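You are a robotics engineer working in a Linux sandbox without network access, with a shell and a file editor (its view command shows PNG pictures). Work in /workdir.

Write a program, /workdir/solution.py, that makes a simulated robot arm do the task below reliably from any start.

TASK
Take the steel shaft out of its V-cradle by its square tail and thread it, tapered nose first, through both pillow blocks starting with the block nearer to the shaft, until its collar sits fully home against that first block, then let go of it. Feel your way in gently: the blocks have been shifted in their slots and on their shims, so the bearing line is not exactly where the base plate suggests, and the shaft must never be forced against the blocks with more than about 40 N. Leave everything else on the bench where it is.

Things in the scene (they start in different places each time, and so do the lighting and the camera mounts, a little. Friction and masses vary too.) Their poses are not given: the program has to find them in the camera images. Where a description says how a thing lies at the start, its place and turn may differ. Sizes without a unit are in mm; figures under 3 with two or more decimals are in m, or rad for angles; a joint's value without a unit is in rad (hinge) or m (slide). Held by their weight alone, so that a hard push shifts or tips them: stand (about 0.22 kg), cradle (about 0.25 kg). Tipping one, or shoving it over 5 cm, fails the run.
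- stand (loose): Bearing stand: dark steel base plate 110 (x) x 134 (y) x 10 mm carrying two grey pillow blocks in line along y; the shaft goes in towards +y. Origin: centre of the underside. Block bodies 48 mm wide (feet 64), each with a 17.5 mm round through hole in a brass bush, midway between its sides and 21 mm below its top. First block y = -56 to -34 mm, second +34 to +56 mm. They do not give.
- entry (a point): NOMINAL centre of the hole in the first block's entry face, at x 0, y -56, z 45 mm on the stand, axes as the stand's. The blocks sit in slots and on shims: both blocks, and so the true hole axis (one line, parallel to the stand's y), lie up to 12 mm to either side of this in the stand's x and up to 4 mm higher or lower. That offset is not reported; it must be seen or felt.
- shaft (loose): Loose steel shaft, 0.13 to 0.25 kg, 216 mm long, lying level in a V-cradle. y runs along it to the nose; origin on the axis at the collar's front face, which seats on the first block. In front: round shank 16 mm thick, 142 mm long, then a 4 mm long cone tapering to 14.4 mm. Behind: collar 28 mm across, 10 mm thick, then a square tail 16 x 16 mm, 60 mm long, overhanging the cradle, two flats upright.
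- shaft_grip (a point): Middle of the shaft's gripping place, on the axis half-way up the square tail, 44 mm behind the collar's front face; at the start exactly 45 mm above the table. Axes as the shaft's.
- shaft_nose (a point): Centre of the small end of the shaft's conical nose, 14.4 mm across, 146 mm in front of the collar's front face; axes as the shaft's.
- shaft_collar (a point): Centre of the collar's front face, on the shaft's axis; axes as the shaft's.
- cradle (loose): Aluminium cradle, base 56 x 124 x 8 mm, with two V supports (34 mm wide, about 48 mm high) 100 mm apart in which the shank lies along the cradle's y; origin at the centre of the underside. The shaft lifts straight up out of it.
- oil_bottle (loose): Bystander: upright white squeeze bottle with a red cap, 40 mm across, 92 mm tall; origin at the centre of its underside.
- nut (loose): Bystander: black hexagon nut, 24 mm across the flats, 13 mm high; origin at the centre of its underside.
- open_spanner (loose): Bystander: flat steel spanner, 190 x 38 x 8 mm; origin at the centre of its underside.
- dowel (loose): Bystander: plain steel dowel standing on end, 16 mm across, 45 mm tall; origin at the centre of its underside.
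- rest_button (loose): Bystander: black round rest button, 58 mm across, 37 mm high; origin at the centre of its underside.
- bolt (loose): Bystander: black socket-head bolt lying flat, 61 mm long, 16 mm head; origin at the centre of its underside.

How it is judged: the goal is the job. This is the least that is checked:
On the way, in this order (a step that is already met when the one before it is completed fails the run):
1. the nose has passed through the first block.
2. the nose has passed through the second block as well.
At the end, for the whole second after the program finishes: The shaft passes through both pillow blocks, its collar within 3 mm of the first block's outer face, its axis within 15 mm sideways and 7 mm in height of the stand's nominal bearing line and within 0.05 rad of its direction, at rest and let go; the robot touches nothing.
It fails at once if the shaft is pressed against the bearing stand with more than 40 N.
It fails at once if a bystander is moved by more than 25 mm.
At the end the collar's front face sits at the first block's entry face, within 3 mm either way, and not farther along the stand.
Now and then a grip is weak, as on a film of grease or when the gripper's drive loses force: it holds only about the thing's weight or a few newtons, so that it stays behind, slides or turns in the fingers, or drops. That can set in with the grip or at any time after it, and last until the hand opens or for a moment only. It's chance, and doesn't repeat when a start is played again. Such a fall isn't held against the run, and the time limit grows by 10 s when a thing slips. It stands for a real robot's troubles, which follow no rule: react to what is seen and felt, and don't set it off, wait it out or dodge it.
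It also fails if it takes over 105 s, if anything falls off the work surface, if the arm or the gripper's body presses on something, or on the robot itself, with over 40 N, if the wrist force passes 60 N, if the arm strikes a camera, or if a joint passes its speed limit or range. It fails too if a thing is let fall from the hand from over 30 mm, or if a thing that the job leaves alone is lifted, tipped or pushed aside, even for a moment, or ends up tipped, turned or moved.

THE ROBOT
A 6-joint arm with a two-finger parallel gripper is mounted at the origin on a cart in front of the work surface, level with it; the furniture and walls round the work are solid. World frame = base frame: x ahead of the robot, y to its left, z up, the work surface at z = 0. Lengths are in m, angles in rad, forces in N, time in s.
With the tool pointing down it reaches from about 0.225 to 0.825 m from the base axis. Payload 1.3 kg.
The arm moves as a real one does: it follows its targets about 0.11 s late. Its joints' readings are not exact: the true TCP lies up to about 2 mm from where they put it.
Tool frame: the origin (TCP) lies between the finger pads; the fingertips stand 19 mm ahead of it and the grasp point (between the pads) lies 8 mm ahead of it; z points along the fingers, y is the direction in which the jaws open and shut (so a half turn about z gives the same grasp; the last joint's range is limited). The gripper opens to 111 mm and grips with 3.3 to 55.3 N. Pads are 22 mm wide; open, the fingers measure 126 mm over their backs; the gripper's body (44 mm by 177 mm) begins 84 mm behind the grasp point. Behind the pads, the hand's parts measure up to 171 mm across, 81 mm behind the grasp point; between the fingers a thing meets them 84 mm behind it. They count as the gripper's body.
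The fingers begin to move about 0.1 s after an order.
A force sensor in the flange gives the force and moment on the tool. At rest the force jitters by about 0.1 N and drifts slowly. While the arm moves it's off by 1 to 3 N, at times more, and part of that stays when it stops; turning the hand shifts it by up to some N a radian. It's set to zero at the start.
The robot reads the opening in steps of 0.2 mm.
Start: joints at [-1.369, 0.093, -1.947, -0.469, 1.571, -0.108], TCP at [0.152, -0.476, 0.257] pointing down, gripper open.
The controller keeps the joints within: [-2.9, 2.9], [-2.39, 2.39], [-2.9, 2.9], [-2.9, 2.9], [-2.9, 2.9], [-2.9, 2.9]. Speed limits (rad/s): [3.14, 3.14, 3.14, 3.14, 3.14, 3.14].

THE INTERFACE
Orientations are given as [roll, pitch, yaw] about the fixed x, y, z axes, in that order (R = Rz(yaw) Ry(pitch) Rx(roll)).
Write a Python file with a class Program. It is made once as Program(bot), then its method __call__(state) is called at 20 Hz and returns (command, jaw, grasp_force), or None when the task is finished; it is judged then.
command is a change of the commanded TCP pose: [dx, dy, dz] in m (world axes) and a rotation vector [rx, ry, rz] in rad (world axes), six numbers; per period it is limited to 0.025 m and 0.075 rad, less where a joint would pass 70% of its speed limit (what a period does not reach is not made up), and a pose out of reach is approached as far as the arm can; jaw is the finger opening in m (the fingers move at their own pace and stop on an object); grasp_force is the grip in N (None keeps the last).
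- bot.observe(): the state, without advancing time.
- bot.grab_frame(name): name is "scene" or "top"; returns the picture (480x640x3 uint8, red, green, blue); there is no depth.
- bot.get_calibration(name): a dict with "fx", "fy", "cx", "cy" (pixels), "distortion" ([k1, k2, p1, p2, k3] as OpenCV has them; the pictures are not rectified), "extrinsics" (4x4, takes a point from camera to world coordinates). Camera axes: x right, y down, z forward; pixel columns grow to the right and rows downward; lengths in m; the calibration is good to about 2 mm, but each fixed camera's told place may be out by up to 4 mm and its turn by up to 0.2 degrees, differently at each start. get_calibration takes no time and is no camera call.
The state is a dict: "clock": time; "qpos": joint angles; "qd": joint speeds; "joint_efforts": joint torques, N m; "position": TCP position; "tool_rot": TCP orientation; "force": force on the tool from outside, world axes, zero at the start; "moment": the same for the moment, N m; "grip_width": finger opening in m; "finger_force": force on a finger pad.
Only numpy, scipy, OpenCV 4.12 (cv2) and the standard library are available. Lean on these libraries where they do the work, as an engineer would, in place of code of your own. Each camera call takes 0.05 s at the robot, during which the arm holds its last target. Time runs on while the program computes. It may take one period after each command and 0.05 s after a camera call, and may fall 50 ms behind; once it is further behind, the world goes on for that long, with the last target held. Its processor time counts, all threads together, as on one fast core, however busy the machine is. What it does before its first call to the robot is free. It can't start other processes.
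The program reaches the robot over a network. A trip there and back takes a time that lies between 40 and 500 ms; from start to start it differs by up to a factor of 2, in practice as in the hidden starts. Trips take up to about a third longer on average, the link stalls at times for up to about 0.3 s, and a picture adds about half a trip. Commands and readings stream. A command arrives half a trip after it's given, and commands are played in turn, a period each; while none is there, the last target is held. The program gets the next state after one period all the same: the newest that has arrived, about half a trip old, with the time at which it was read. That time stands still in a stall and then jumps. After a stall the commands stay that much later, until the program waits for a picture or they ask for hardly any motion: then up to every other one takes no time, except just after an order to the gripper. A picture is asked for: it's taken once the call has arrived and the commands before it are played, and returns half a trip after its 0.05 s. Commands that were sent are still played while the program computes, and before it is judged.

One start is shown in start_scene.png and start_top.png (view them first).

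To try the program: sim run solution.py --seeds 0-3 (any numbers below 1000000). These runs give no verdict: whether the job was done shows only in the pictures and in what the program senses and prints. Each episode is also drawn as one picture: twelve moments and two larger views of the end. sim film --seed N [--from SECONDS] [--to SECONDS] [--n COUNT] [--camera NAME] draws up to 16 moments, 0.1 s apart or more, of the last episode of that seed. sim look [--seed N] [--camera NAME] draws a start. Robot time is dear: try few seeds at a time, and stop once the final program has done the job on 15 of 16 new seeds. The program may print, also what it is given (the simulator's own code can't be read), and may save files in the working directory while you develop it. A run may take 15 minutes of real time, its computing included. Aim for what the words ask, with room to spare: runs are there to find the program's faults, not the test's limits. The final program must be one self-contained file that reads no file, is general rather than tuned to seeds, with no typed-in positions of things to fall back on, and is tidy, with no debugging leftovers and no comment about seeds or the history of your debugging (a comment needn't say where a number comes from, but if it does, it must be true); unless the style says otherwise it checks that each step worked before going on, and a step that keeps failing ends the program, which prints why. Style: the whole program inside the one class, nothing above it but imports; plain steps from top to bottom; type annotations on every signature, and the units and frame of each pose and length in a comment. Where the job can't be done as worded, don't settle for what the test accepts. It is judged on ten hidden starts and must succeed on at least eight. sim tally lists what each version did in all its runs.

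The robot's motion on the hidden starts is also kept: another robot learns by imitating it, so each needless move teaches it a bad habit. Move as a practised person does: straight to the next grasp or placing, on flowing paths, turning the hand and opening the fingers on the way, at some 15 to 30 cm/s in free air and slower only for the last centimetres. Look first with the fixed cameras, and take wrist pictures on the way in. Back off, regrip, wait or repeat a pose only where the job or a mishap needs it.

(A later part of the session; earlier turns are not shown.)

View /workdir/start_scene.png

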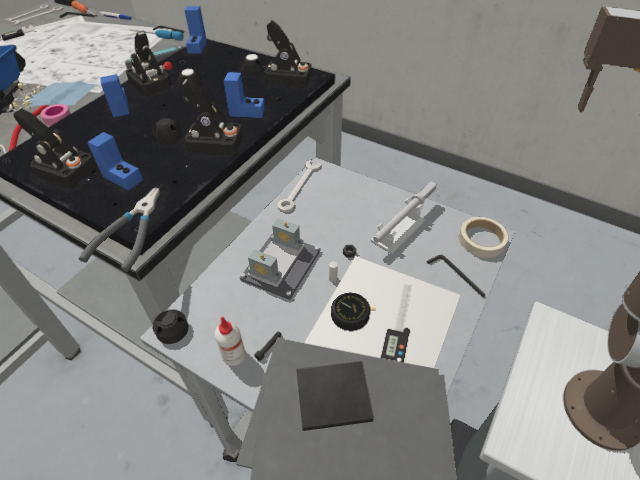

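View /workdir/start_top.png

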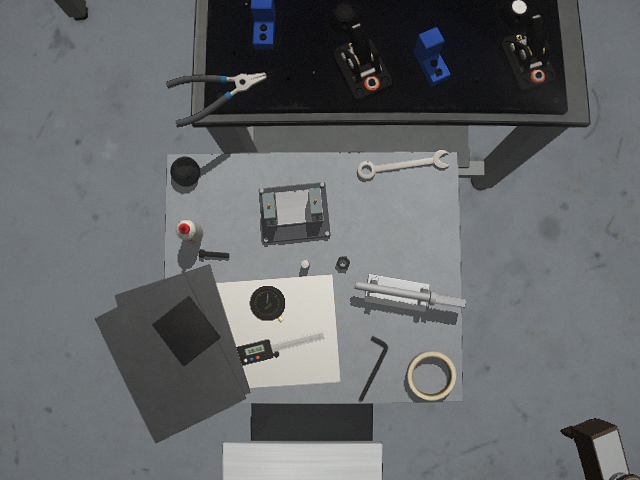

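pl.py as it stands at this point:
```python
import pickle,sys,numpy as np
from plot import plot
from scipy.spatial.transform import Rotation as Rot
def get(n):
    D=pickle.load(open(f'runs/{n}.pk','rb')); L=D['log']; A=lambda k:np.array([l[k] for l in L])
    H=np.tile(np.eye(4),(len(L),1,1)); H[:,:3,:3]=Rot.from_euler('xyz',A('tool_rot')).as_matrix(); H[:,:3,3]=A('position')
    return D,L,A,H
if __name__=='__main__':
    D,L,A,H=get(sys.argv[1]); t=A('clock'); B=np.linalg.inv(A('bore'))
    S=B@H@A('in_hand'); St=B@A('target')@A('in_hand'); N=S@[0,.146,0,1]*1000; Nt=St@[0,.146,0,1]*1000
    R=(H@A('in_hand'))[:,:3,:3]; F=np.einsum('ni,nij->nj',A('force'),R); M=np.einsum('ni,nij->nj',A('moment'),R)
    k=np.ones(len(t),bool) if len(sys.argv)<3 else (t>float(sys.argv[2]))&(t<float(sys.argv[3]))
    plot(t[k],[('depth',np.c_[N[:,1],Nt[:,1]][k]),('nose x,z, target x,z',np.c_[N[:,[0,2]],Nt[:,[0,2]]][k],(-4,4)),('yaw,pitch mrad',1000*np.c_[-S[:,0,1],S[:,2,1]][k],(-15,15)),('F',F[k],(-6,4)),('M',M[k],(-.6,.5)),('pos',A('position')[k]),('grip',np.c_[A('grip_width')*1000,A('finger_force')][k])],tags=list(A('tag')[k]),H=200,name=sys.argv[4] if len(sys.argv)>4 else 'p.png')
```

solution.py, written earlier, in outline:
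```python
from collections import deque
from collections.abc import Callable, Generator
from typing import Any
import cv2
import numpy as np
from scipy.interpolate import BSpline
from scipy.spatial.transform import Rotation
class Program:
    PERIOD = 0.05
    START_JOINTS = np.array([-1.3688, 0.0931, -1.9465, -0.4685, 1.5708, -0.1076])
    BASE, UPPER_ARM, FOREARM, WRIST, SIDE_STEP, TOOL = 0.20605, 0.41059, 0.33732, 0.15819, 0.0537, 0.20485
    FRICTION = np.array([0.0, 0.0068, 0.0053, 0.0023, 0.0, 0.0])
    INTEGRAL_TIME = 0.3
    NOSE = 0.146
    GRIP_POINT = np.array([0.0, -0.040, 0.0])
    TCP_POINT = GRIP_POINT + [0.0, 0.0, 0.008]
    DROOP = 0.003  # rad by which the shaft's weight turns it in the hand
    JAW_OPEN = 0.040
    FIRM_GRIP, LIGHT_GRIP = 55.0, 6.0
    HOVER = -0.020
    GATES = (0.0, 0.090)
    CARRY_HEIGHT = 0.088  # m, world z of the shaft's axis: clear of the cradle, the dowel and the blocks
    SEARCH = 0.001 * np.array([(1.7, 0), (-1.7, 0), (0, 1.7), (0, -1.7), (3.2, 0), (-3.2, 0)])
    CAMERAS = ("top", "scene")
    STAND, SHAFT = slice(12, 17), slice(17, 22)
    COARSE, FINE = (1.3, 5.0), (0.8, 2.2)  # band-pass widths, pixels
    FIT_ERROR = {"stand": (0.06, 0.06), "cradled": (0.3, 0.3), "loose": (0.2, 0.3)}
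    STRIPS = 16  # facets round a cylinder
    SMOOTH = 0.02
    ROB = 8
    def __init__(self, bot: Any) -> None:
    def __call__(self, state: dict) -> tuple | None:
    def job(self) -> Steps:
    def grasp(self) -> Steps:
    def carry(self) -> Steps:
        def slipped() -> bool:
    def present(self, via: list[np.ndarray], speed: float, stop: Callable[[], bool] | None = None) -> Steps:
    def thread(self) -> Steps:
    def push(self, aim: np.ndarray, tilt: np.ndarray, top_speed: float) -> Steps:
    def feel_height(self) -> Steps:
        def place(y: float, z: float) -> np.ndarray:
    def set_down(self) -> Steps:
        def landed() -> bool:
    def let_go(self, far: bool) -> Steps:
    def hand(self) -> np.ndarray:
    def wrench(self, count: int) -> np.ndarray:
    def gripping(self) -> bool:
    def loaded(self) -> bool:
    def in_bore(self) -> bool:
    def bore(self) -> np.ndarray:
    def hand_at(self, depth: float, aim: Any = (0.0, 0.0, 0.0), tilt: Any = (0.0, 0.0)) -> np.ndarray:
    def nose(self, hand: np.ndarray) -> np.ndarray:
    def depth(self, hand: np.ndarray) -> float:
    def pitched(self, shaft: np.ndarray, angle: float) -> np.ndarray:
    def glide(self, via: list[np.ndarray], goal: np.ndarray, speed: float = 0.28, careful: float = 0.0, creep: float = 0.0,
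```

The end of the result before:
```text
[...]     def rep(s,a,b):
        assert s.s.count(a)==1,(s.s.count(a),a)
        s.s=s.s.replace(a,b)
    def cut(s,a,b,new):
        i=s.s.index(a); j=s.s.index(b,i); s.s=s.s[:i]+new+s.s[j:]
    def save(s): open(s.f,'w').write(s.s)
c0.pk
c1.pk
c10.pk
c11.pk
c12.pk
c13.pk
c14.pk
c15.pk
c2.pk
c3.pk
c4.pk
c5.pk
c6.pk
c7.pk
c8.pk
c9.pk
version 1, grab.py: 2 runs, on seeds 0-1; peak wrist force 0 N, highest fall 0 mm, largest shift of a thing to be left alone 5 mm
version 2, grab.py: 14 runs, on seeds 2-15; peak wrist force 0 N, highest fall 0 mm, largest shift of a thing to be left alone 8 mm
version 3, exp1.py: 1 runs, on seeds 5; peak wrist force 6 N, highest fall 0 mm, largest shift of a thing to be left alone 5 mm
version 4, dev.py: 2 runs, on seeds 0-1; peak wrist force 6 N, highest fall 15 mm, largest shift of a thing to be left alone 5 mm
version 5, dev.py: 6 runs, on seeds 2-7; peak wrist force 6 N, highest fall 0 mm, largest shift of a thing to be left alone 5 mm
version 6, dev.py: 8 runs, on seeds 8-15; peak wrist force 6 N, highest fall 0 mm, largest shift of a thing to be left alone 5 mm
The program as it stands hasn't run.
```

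```bash
cd /workdir && cat -n solution.py | sed -n 798,900p; sim --help; sim run --help
```

View /workdir/start_scene.png

View /workdir/start_top.png

```text
   798	
   799	    def stand_faces(self, eye: np.ndarray) -> Faces:
   800	        """The stand's faces (mm, stand frame, blocks unshifted), from back to front as seen from eye."""
   801	        near_x, near_y = np.where(eye[:2] > 0, 1, -1)
   802	        faces = self.box("plate", (-55, 55), (-67, 67), (0, 10))
   803	        for x, y in ((-49.5, -61), (-49.5, 61), (49.5, -61), (49.5, 61)):
   804	            faces += self.post("plate screw", x, y, 4.2, (10, 14))
   805	        faces += self.box("shim", (-33, 33), (-57, 57), (10, 16))
   806	        for y in (-45 * near_y, 45 * near_y):
   807	            faces += self.box("block", (-32, 32), (y - 11, y + 11), (16, 29.5))
   808	            faces += self.post("bolt", -28.5 * near_x, y, 4, (29.5, 32))
   809	            faces += self.box("block", (-24, 24), (y - 11, y + 11), (29.5, 66))
   810	            faces += self.post("bolt", 28.5 * near_x, y, 4, (29.5, 32))
   811	            for side in (-1, 1):
   812	                faces += [(name, self.circle(y + 11 * side, radius, 45)[::side]) for name, radius in (("bush", 13.25), ("bore", 8.75))]
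   813	            faces += self.post("nipple", 0, y, 3, (66, 72.8))
   814	        return faces
   815	
   816	    def shaft_faces(self, body: str, eye: np.ndarray) -> Faces:
   817	        """The faces (mm, shaft frame) of the shaft "cradled" or "loose", from back to front as seen from eye."""
   818	        faces = []
   819	        if body == "cradled":
   820	            faces += self.box("base", (-28, 28), (-1, 123), (-45, -37))
   821	            faces += self.box("vee", (-17, 17), (5, 17), (-37, -2)) + self.box("vee", (-17, 17), (105, 117), (-37, -2))
   822	        parts = [self.box("tail", (-8, 8), (-70, -10), (-8, 8)), self.tube((-10, 0), (14, 14)),
   823	                 self.tube((0, 142), (8, 8)), self.tube((142, 146), (8, 7.2))]
   824	        return faces + sum(parts if eye[1] > 0 else parts[::-1], [])
   825	
   826	    @staticmethod
   827	    def box(name: str, x: tuple, y: tuple, z: tuple) -> Faces:
   828	        """The sides and top of a box over the given ranges (mm, body frame)."""
   829	        ring = [(x[0], y[0]), (x[1], y[0]), (x[1], y[1]), (x[0], y[1])]
   830	        low, high = (np.array([(*corner, level) for corner in ring], float) for level in z)
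   831	        return [(f"{name} {i}", np.array([low[i - 1], low[i], high[i], high[i - 1]])) for i in range(4)] + [(name, high)]
   832	
   833	    @staticmethod
   834	    def post(name: str, x: float, y: float, radius: float, z: tuple) -> Faces:
   835	        """The side and top of an upright cylinder (mm, body frame)."""
   836	        angles = np.arange(10) * np.pi / 5
   837	        low, high = (np.c_[x + radius * np.cos(angles), y + radius * np.sin(angles), np.full(10, level)] for level in z)
   838	        return [(f"{name} side", np.array([low[i - 1], low[i], high[i], high[i - 1]])) for i in range(10)] + [(name, high)]
   839	
   840	    def tube(self, y: tuple, radius: tuple) -> Faces:
   841	        """A cylinder or cone along y (mm, shaft frame), with a colour for each facet."""
   842	        rear, front = self.circle(y[0], radius[0]), self.circle(y[1], radius[1])
   843	        sides = [(f"strip {i}", np.array([rear[i - 1], rear[i], front[i], front[i - 1]])) for i in range(self.STRIPS)]
   844	        return sides + [("front", front), ("rear", rear[::-1])]
   845	
   846	    def circle(self, y: float, radius: float, z: float = 0.0) -> np.ndarray:
   847	        """A polygon facing +y with the area of the circle (mm, body frame)."""
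   848	        angles = np.arange(self.STRIPS) * 2 * np.pi / self.STRIPS
   849	        radius *= 1 + (np.pi / self.STRIPS) ** 2 / 3
   850	        return np.c_[radius * np.cos(angles), np.full(self.STRIPS, y), z - radius * np.sin(angles)]
usage: sim [-h] {run,look,film,tally} ...

positional arguments:
  {run,look,film,tally}

options:
  -h, --help            show this help message and exit
usage: sim run [-h] [--seeds SEEDS] [--film] program

positional arguments:
  program

options:
  -h, --help     show this help message and exit
  --seeds SEEDS
  --film
```

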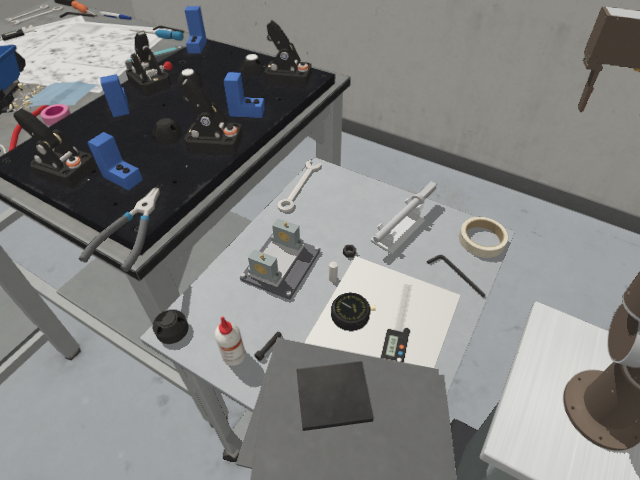

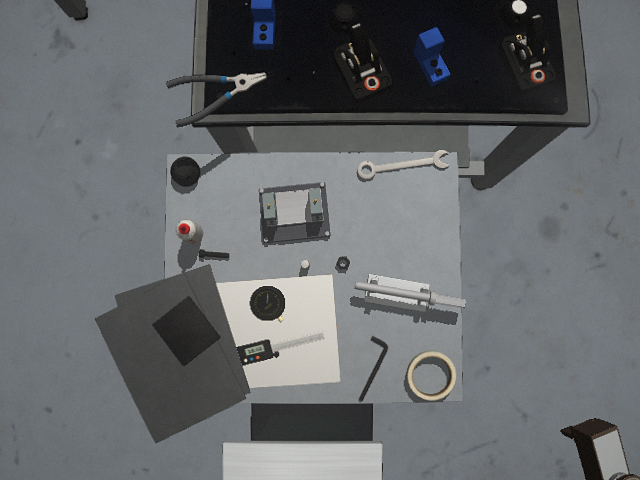

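```bash
cd /workdir && export OMP_NUM_THREADS=1 OPENBLAS_NUM_THREADS=1 && cat plot.py | head -40; cat > an20.py <<'E'
import numpy as np
from pl import get
from plot import plot
import cv2
ims=[]
for n in (8,9,10,11,12,13,14,15):
    D,L,A,H=get(f'c{n}'); t=A('clock'); tag=A('tag')
    R=(A('target')@A('in_hand'))[:,:3,:3]; U=A('unloaded')
    F=np.einsum('ni,nij->nj',A('force')-U[:,:3],R); M=np.einsum('ni,nij->nj',A('moment')-U[:,3:],R)
    k=np.isin(tag,['carry','present'])
    i=np.where(k)[0]; i=np.arange(i[0]-5,i[-1]+10)
    j=i[25:]
    X=np.c_[np.ones(len(j)),F[j,1],F[j,2]]; c=np.linalg.lstsq(X,-M[j,0],rcond=None)[0]
    print(n,c.round(3),np.std(M[j,0]).round(3),np.std(-M[j,0]-X@c).round(3))
    plot(t[i],[('-Mx, comp',np.c_[-M[i,0],-M[i,0]+.11*F[i,1]],(-.1,.3)),('F',F[i],(-5,3)),('z,grip',np.c_[A('position')[i,2]*1000,A('grip_width')[i]*1000,A('finger_force')[i]])],tags=list(tag[i]),H=130,name='t.png')
    ims.append(cv2.resize(cv2.imread('t.png'),(800,400)))
cv2.imwrite('p.png',np.vstack([np.hstack(ims[i:i+2]) for i in range(0,8,2)]))
E
python3 an20.py
```

View /workdir/p.png

```text
import numpy as np,cv2
def plot(t,panels,name='p.png',tags=None,W=1800,H=210):
    rows=[]
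    cols=[(0,0,220),(0,150,0),(220,0,0),(0,0,0),(180,0,180)]
    for title,Y,*lim in panels:
        Y=np.array(Y,float).reshape(len(t),-1); im=np.full((H,W,3),255,np.uint8)
        lo,hi=lim[0] if lim else (np.nanmin(Y),np.nanmax(Y)+1e-9)
        x=(t-t[0])/(t[-1]-t[0])*(W-70)+60
        st=10**np.floor(np.log10((hi-lo)/2.5)); st*= 2 if (hi-lo)/st>10 else 1
        for v in np.arange(np.ceil(lo/st)*st,hi,st):
            y=int(H-8-(v-lo)/(hi-lo)*(H-16)); cv2.line(im,(60,y),(W,y),(225,225,225)); cv2.putText(im,'%.3g'%(round(v,9)),(2,y+4),0,.4,(0,0,0))
        for s in range(int(t[0])+1,int(t[-1])+1):
            xx=int(np.interp(s,t,x)); cv2.line(im,(xx,0),(xx,H),(235,235,235)); cv2.putText(im,str(s),(xx,H-2),0,.35,(90,90,90))
        if tags:
            for i in range(1,len(t)):
                if tags[i]!=tags[i-1]: cv2.line(im,(int(x[i]),0),(int(x[i]),H),(150,200,200)); cv2.putText(im,tags[i],(int(x[i]),24),0,.4,(0,100,100))
        for k in range(Y.shape[1]):
            cv2.polylines(im,[np.c_[x,np.clip(H-8-(np.nan_to_num(Y[:,k])-lo)/(hi-lo)*(H-16),-5,H+5)].astype(np.int32)],False,cols[k],1,16)
        cv2.putText(im,title,(70,12),0,.5,(0,0,0)); im[-1]=0; rows.append(im)
    cv2.imwrite(name,np.vstack(rows))
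8 [ 0.126 -0.032 -0.002] 0.062 0.055
9 [ 0.125 -0.028  0.003] 0.036 0.03
10 [ 0.109 -0.057 -0.002] 0.045 0.034
11 [ 0.094 -0.063 -0.027] 0.064 0.035
12 [ 0.125 -0.086 -0.   ] 0.088 0.052
Traceback (most recent call last):
  File "/workdir/an20.py", line 13, in <module>
    X=np.c_[np.ones(len(j)),F[j,1],F[j,2]]; c=np.linalg.lstsq(X,-M[j,0],rcond=None)[0]
                            ~^^^^^
IndexError: index 121 is out of bounds for axis 0 with size 121
```

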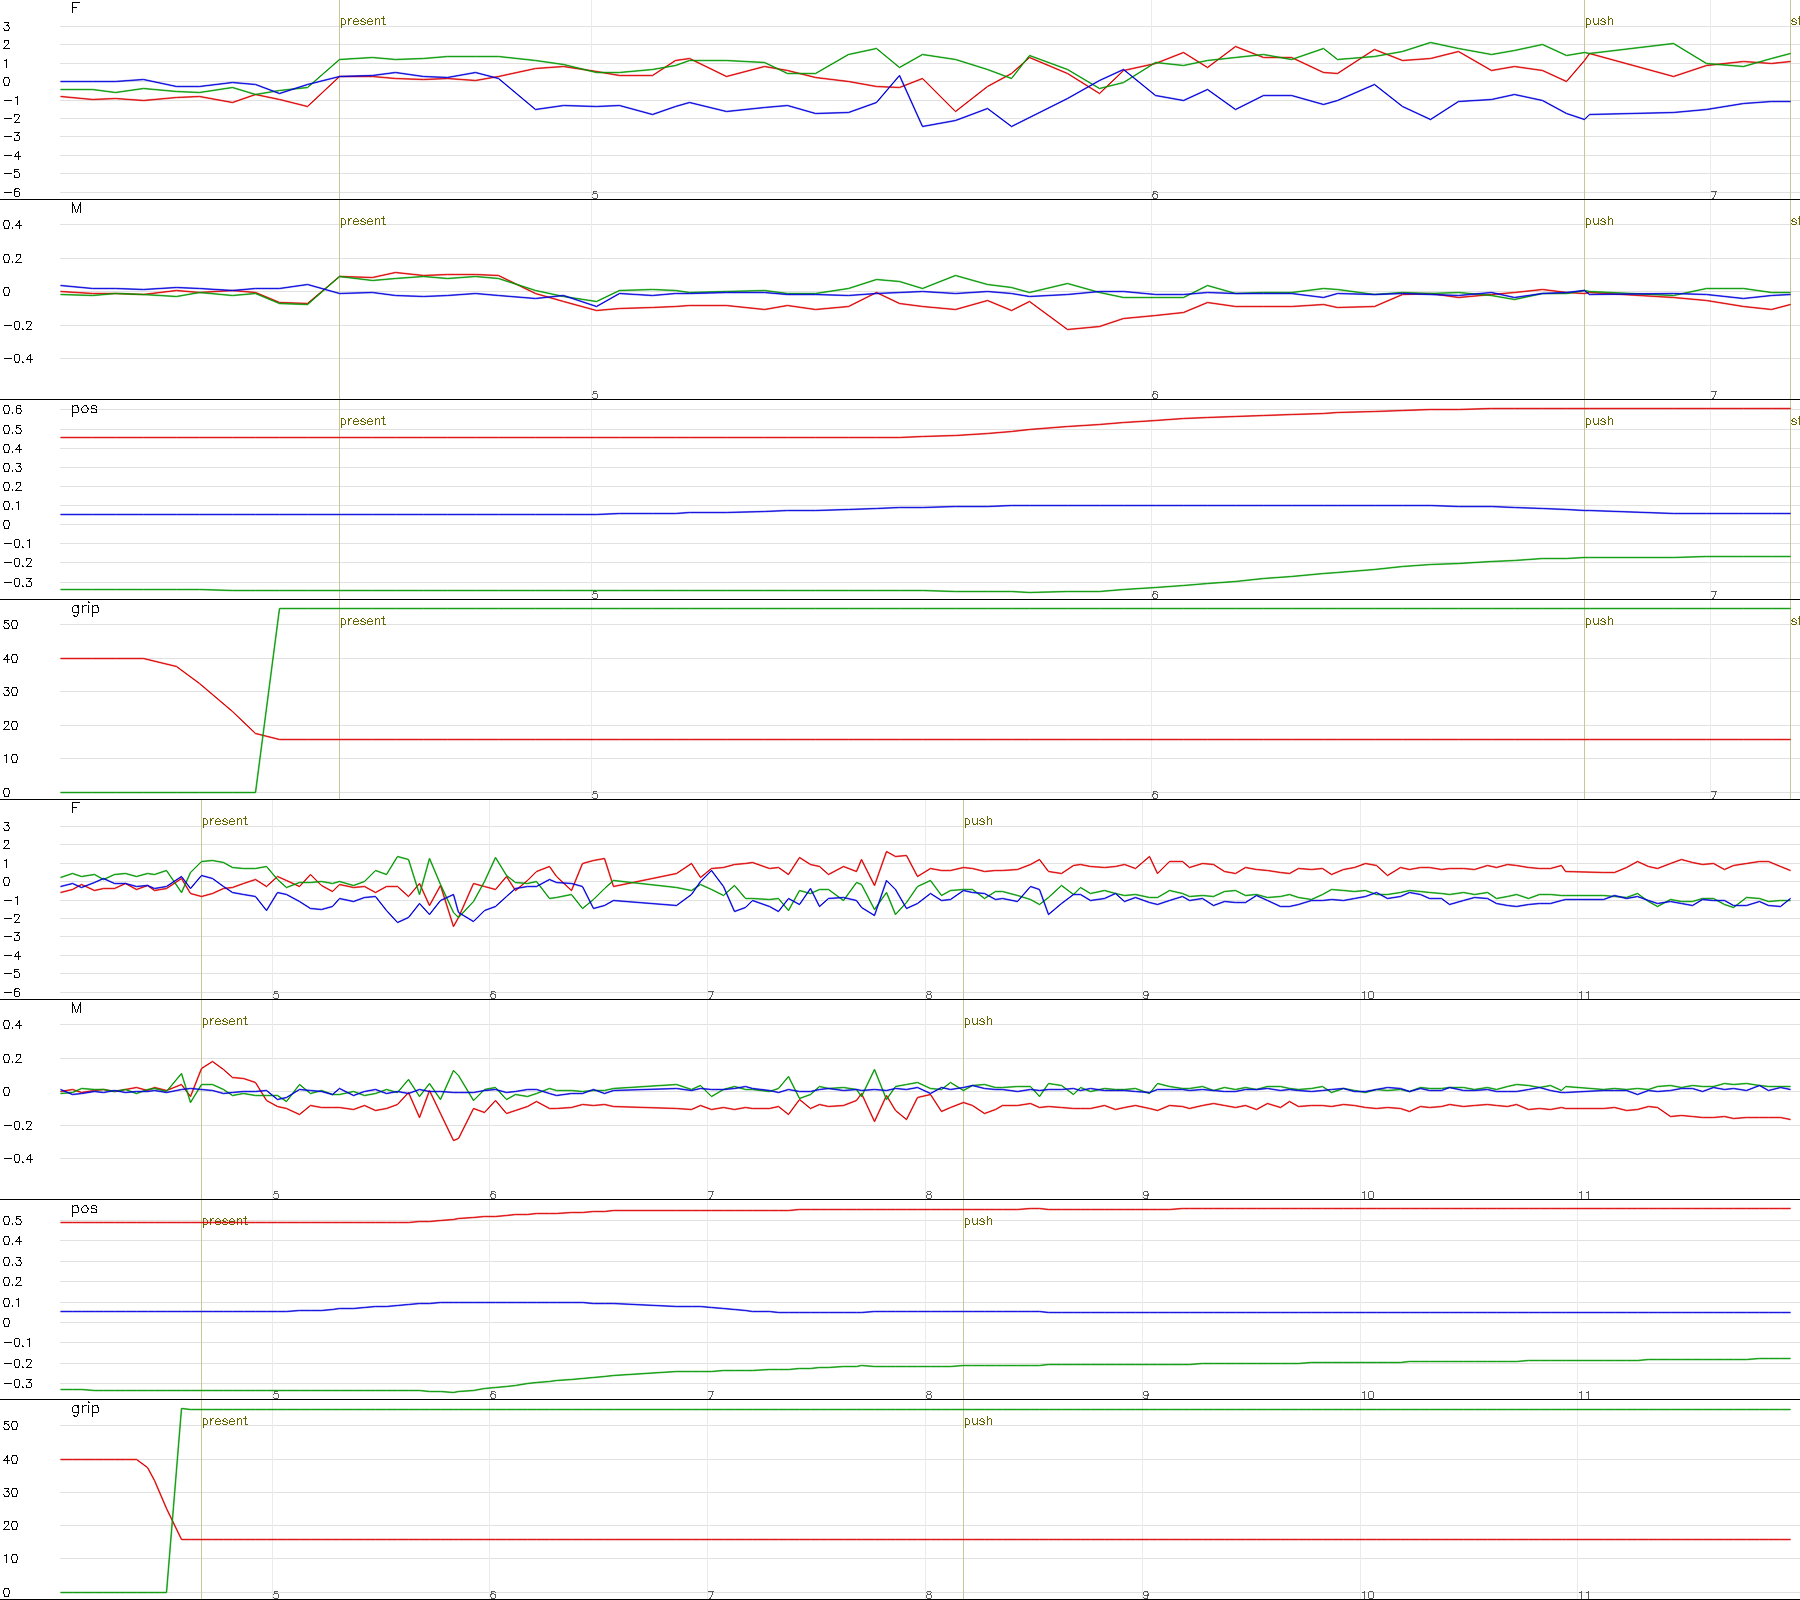

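```bash
cd /workdir && export OMP_NUM_THREADS=1 OPENBLAS_NUM_THREADS=1 && cat > an20.py <<'E'
import numpy as np
from pl import get
from plot import plot
import cv2
ims=[]
for n in range(0,16):
    D,L,A,H=get(f'c{n}'); t=A('clock'); tag=A('tag'); P=A('position')
    R=(A('target')@A('in_hand'))[:,:3,:3]; U=A('unloaded') if 'unloaded' in L[0] else None
    if U is None: continue
    F=np.einsum('ni,nij->nj',A('force')-U[:,:3],R); M=np.einsum('ni,nij->nj',A('moment')-U[:,3:],R)
    k=np.isin(tag,['carry','present'])
    i=np.where(k)[0]; i=i[i<i[0]+120]; i=np.arange(i[0],min(i[-1]+10,len(t)))
    acc=[];med=[];mean=[];fy=[];fz=[]
    for a in i:
        w=slice(a-6,a+1); tt=t[w]-t[a]
        acc.append(2*np.linalg.lstsq(np.vander(tt,3),P[w]@R[a][:,1],rcond=1e-4)[0][0]); med.append(-np.median(M[w,0])); mean.append(-np.mean(M[w,0])); fy.append(np.median(F[w,1])); fz.append(np.median(F[w,2]))
    acc,med,mean,fy,fz=map(np.array,(acc,med,mean,fy,fz)); j=slice(20,None)
    c=np.polyfit(acc[j],med[j],1)
    print(n,c.round(3),'min med %.3f comp %.3f mean %.3f meancomp %.3f  fz max %.2f'%(med[j].min(),(med-.11*acc)[j].min(),mean[j].min(),(mean-.11*acc)[j].min(),fz[j].max()))
    if n<8: continue
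    plot(t[i],[('-Mx raw, med, comp',np.c_[-M[i,0],med,med-.11*acc],(-.1,.3)),('acc',acc,(-1.5,1.5)),('Fz',np.c_[F[i,2],fz],(-4,2))],tags=list(tag[i]),W=900,H=130,name='t.png')
    ims.append(cv2.imread('t.png'))
cv2.imwrite('p.png',np.vstack([np.hstack(ims[i:i+2]) for i in range(0,8,2)]))
E
python3 an20.py
```

View /workdir/p.png

```text
0 [0.064 0.199] min med 0.109 comp 0.120 mean 0.139 meancomp 0.147  fz max -1.76
1 [0.058 0.118] min med 0.072 comp 0.071 mean 0.080 meancomp 0.085  fz max -1.08
2 [0.075 0.158] min med 0.046 comp 0.037 mean 0.101 meancomp 0.118  fz max -1.87
3 [0.084 0.165] min med 0.060 comp 0.089 mean 0.121 meancomp 0.138  fz max -1.81
4 [0.054 0.17 ] min med 0.072 comp 0.081 mean 0.103 meancomp 0.119  fz max -0.92
5 [0.057 0.119] min med 0.067 comp 0.072 mean 0.084 meancomp 0.090  fz max -0.81
6 [0.02 0.18] min med 0.081 comp 0.066 mean 0.113 meancomp 0.098  fz max -1.62
7 [0.082 0.187] min med 0.141 comp 0.128 mean 0.130 meancomp 0.122  fz max -1.49
8 [0.066 0.173] min med 0.075 comp 0.067 mean 0.143 meancomp 0.130  fz max -1.36
9 [0.009 0.112] min med 0.094 comp 0.067 mean 0.098 meancomp 0.088  fz max -0.88
10 [0.05  0.128] min med 0.094 comp 0.063 mean 0.075 meancomp 0.081  fz max -1.34
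11 [0.071 0.186] min med 0.090 comp 0.127 mean 0.110 meancomp 0.142  fz max -2.50
12 [0.042 0.118] min med 0.047 comp 0.047 mean 0.034 meancomp 0.048  fz max -0.47
13 [0.079 0.087] min med 0.021 comp 0.028 mean 0.020 meancomp 0.045  fz max -0.76
14 [0.002 0.164] min med 0.143 comp 0.078 mean 0.153 meancomp 0.126  fz max -2.05
15 [0.026 0.088] min med 0.030 comp 0.014 mean 0.062 meancomp 0.035  fz max -0.43
```

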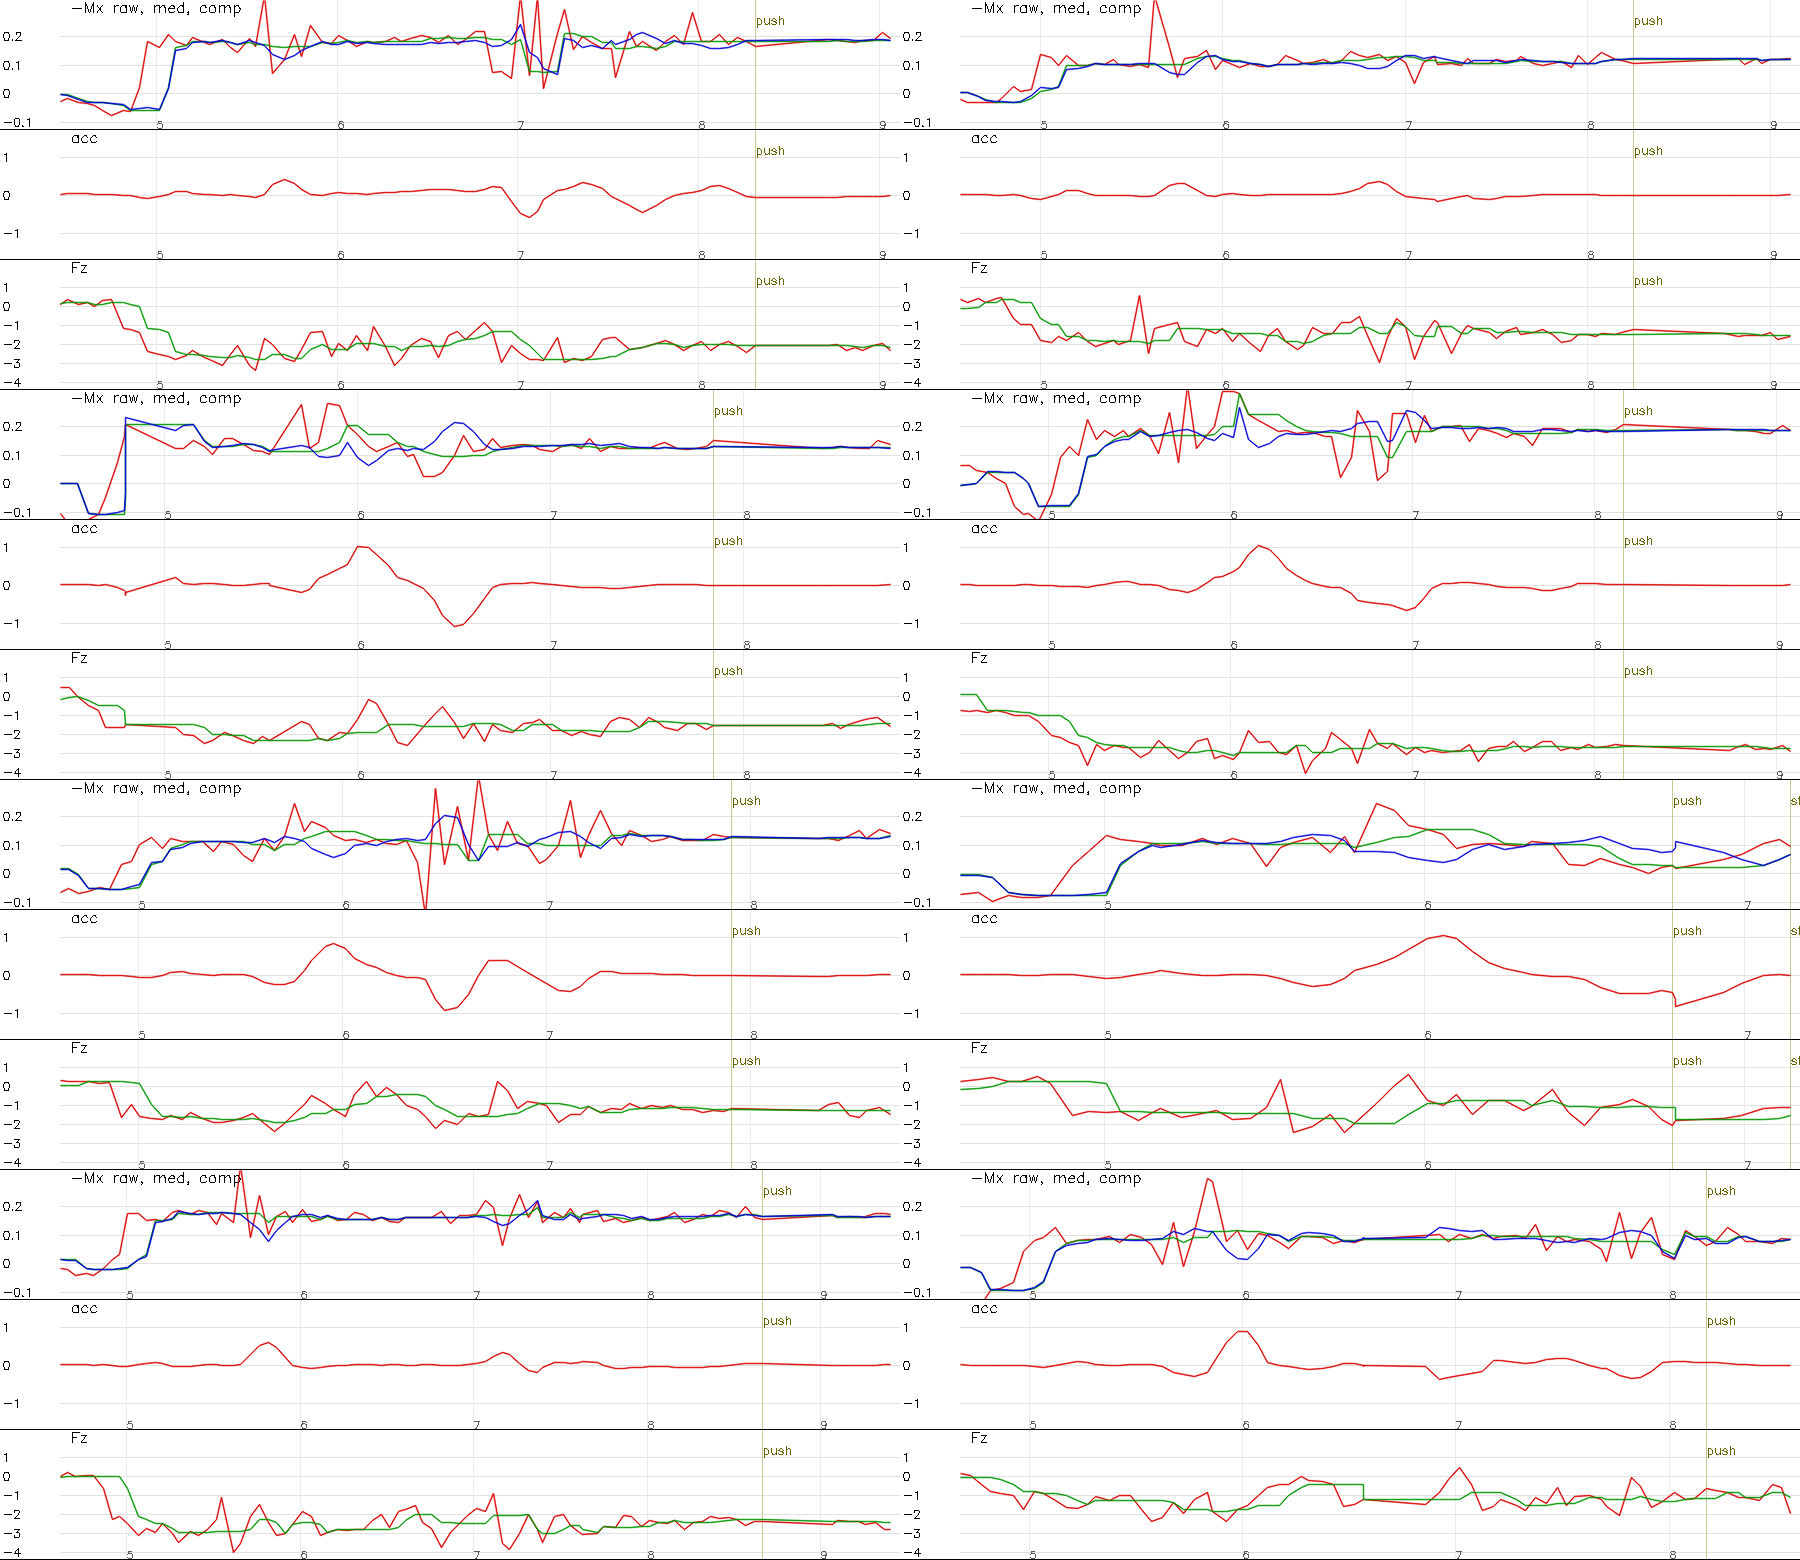

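```bash
cd /workdir && export OMP_NUM_THREADS=1 OPENBLAS_NUM_THREADS=1 && cat > an21.py <<'E'
import numpy as np
from pl import get
for n in range(0,16):
    D,L,A,H=get(f'c{n}'); t=A('clock'); tag=A('tag'); P=A('position')
    R=(A('target')@A('in_hand'))[:,:3,:3]; U=A('unloaded')
    M=np.einsum('ni,nij->nj',A('moment')-U[:,3:],R)
    new=np.where(np.r_[True,np.diff(t)>0])[0]
    k=np.isin(tag,['carry','present']); i=np.where(k)[0]; i=i[i<i[0]+120]; i=np.arange(i[0]+20,min(i[-1]+10,len(t)))
    o=[]
    for N in (6,8,10):
        r=[]
        for a in i:
            w=new[new<=a][-N:]
            acc=2*np.polyfit(t[w]-t[a],P[w]@R[a][:,1],2)[0]
            r.append((-M[w,0].mean()-.08*acc,-M[w,0].mean()-.1*min(acc,0),abs(M[w,2].mean())))
        r=np.array(r); o+=[r[:,0].min(),r[:,1].min(),r[:,2].max()]
    g=A('finger_force')[np.isin(tag,['carry','present','push','thread'])]
    print(n,np.round(o,3),'finger %.1f..%.1f'%(g.min(),g.max()), 'dt',np.round(np.percentile(np.diff(t),[0,5,50,95,100]),3))
E
python3 an21.py; cat an10.py | head -40; cat truth.py | head -40; cat vis3.py | head -30
```

```bash
cd /workdir && export OMP_NUM_THREADS=1 OPENBLAS_NUM_THREADS=1 && python3 pl.py c11 6.5 14 p.png; python3 - <<'E'
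import pickle,cv2,numpy as np
from solution import Program
from an10 import B
E
```

View /workdir/p.png

```text
0 [0.149 0.157 0.018 0.17  0.171 0.017 0.166 0.174 0.016] finger 55.0..55.0 dt [0.    0.033 0.05  0.067 1.025]
1 [0.078 0.087 0.016 0.093 0.096 0.014 0.097 0.098 0.01 ] finger 55.0..55.0 dt [0.017 0.033 0.05  0.067 1.467]
2 [0.113 0.117 0.028 0.124 0.125 0.025 0.133 0.135 0.021] finger 54.9..54.9 dt [0.    0.033 0.05  0.067 1.175]
3 [0.143 0.149 0.018 0.141 0.147 0.018 0.15  0.155 0.015] finger 55.0..55.0 dt [0.017 0.042 0.05  0.058 0.975]
4 [0.116 0.122 0.021 0.118 0.121 0.018 0.132 0.133 0.014] finger 55.0..55.0 dt [0.    0.033 0.05  0.067 1.183]
5 [0.082 0.087 0.019 0.098 0.099 0.015 0.097 0.098 0.014] finger 54.8..54.8 dt [0.    0.033 0.05  0.067 1.208]
6 [0.085 0.098 0.022 0.107 0.114 0.021 0.128 0.133 0.02 ] finger 54.8..54.8 dt [0.    0.025 0.05  0.075 1.333]
7 [0.142 0.146 0.016 0.148 0.158 0.015 0.138 0.162 0.015] finger 55.0..55.0 dt [0.    0.033 0.05  0.067 1.233]
8 [0.139 0.155 0.054 0.151 0.156 0.052 0.155 0.157 0.05 ] finger 55.0..55.0 dt [0.    0.033 0.05  0.067 1.217]
9 [0.093 0.096 0.017 0.098 0.099 0.014 0.102 0.104 0.012] finger 54.9..55.0 dt [0.    0.029 0.05  0.075 1.25 ]
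10 [0.102 0.104 0.017 0.11  0.111 0.015 0.112 0.112 0.014] finger 55.0..55.0 dt [0.    0.033 0.05  0.067 1.158]
11 [0.138 0.148 0.012 0.159 0.162 0.01  0.155 0.159 0.028] finger 54.8..54.8 dt [0.    0.027 0.05  0.073 1.217]
12 [0.033 0.036 0.017 0.053 0.055 0.018 0.066 0.067 0.017] finger 55.0..55.0 dt [0.    0.033 0.05  0.067 1.117]
13 [0.049 0.049 0.011 0.058 0.06  0.01  0.066 0.069 0.01 ] finger 55.0..55.0 dt [0.    0.033 0.05  0.067 1.192]
14 [0.134 0.154 0.027 0.14  0.156 0.024 0.147 0.157 0.023] finger 55.0..55.0 dt [0.017 0.038 0.05  0.058 1.367]
15 [0.058 0.065 0.021 0.065 0.071 0.019 0.068 0.076 0.017] finger 55.0..55.0 dt [0.    0.033 0.05  0.067 1.325]
import pickle,sys,time
from solution import *
np.set_printoptions(precision=2,suppress=True,linewidth=220)
class B:
    def __init__(s,c): s.c=c
    def get_calibration(s,n): return s.c[n]
def cases(names):
    for n in names:
        D=pickle.load(open(f'runs/{n}.pk','rb')); c1=D['pics'][1]
        for k,c in enumerate(D['pics'][1:-1]):
            p=Program(B(D['cal'])); p.frames,p.state,p.in_hand,p.x,p.cov=c['frames'],c['state'],c1['in_hand'].copy(),c1['x'][:22].copy(),c1['cov'][:22,:22].copy()
            p.look=lambda *a:None
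            yield n,k,p
def coords(p,T):
    uv=p.project('top',(np.array([(x,y,0,1) for x in(-.035,.035) for y in(-.02,.165)])@T.T)[:,:3],p.x)
    a,b=np.floor(uv.min(0)).astype(int),np.ceil(uv.max(0)).astype(int)
    U=np.stack(np.meshgrid(np.arange(a[0],b[0]),np.arange(a[1],b[1])),-1).reshape(-1,2)
    G=np.array([(x,y,0,1) for x in np.linspace(-.04,.04,5) for y in np.linspace(-.03,.17,9)]); g=p.project('top',(G@T.T)[:,:3],p.x)
    f=lambda u:(lambda v:np.c_[np.ones(len(v)),v,v**2,v[:,0]*v[:,1],v**3,v**2*v[:,::-1]])((u-g.mean(0))/50)
    xy=f(U)@np.linalg.lstsq(f(g),G[:,:2],rcond=None)[0]*1000
    return xy,p.frames['top'][U[:,1],U[:,0]].astype(float)
if __name__=='__main__':
    rows={}
    for n,k,p in cases(['c%d'%i for i in range(8)]):
        if k>2: continue
        T=p.hand()@p.in_hand; xy,I=coords(p,T)
        im=np.full((230,630,3),255,np.uint8); m=(xy[:,1]>70)&(xy[:,1]<135)
        for x in range(-24,25,8): cv2.line(im,(200+8*x,0),(200+8*x,230),(200,200,200))
        for (x,y),v in zip(xy[m],I[m].mean(1)):
            if abs(x)<25: cv2.circle(im,(int(200+8*x),int(260-v)),1,(int((y-70)*3.9),0,255-int((y-70)*3.9)),-1)
        X,Y=np.meshgrid(np.linspace(-.035,.035,70*1),np.linspace(-.03,.17,230),indexing='ij')
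        r=cv2.remap(p.frames['top'],np.float32(p.project('top',(np.dstack([X,Y,0*X,1+0*X])@T.T)[...,:3],p.x)),None,cv2.INTER_CUBIC)
        im[60:130,400:]=r[...,::-1]; cv2.putText(im,f'{n} {k}',(5,15),0,.5,0); im[-1]=0
        rows.setdefault(n,[]).append(im)
    cv2.imwrite('m.png',np.vstack([np.hstack(rows['c0']+rows['c1']+[im*0])]+[np.hstack(rows['c%d'%i]) for i in range(2,8)]))
from pl import *
from an10 import *
def truth(n):
    D,L,A,H=get(n); c=D['pics'][1]; p=Program(B(D['cal'])); p.x=c['x'][:22]; Bo=np.linalg.inv(p.bore())
    S=Bo@H@c['in_hand']; N=S@[0,.146,0,1]*1000; k=np.array([l['tag']=='push' for l in L])
    F=A('force')@p.bore()[:3,:3]; M=A('moment')@p.bore()[:3,:3]
    b=k&(N[:,1]<-5); M0=np.median(M[b],0); F0=np.median(F[b],0); o=[]
    for lo,hi in((-6,-2),(6,20),(40,70),(110,135)):
        m=k&(N[:,1]>lo)&(N[:,1]<hi)
        if m.any(): o.append('x%.2f z%.2f F[%.1f %.1f]'%(*np.median(N[m],0)[[0,2]],-(np.median(M[m,1])-M0[1])/.21,np.median(F[m,2])-F0[2]))
    return ' | '.join(o)+'  yaw %.1f'%(-1000*np.median(S[k,0,1]))
if __name__=='__main__':
    for n in sys.argv[1:]: print(n,truth(n))
from vis0 import *
from vis1 import box,post,disc,coarse_stand
from scipy.spatial.transform import Rotation as Rot
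np.set_printoptions(precision=2,suppress=True,linewidth=220)
G0=dict(sx=49.5,sy=61,sr=4.25,sh=14,shx=33,shy=57,shz=16,ftz=29,rr=13.25,rp=0.,nr=3,nh=73,bx=28.4,br=4,bh=32,top=66)
def stand_mesh(g,eye):
    F=box((-55,55),(-67,67),(0,10),'plate')
    for x in(-1,1):
        for y in(-1,1): F+=post(x*g['sx'],y*g['sy'],g['sr'],(10,g['sh']),'screw')
    n=sum(len(v) for l,v in F)
    F+=box((-g['shx'],g['shx']),(-g['shy'],g['shy']),(10,g['shz']),'shim')
    for y in ((-45,45) if eye[1]>0 else (45,-45)):
        F+=box((-32,32),(y-11,y+11),(g['shz'],g['ftz']),'blk')
        s=1 if eye[0]>0 else -1
        F+=post(-s*g['bx'],y,g['br'],(g['ftz'],g['bh']),'bolt')
        F+=box((-24,24),(y-11,y+11),(g['ftz'],g['top']),'blk')
        F+=post(s*g['bx'],y,g['br'],(g['ftz'],g['bh']),'bolt')
        for sg in(-1,1):
            F+=disc(y+sg*(11+g['rp']),g['rr'],45,sg,'ring%d'%sg)+disc(y+sg*(11+g['rp']),8.75,45,sg,'hole%d'%sg)
        F+=post(0,y,g['nr'],(g['top'],g['nh']),'nip')
    return F,n
NS=16
def tube(y0,y1,r0,r1,lab,ph):
    a=ph+np.arange(NS)*2*np.pi/NS; k=1+(np.pi/NS)**2/6
    lo=np.c_[k*r0*np.cos(a),np.full(NS,y0),-k*r0*np.sin(a)]; hi=np.c_[k*r1*np.cos(a),np.full(NS,y1),-k*r1*np.sin(a)]
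    return [('%s%02d'%(lab,i),np.array([lo[i-1],lo[i],hi[i],hi[i-1]])) for i in range(NS)]+[('front',hi),('back',lo[::-1])]
def shaft_mesh(eye,tail=True):
    ph=0
    parts=[box((-8,8),(-70,-10),(-8,8),'tail'),tube(-10,0,14,14,'s',ph),tube(0,142,8,8,'s',ph),tube(142,146,8,7.2,'s',ph)]
    if not tail: parts=parts[1:]
```

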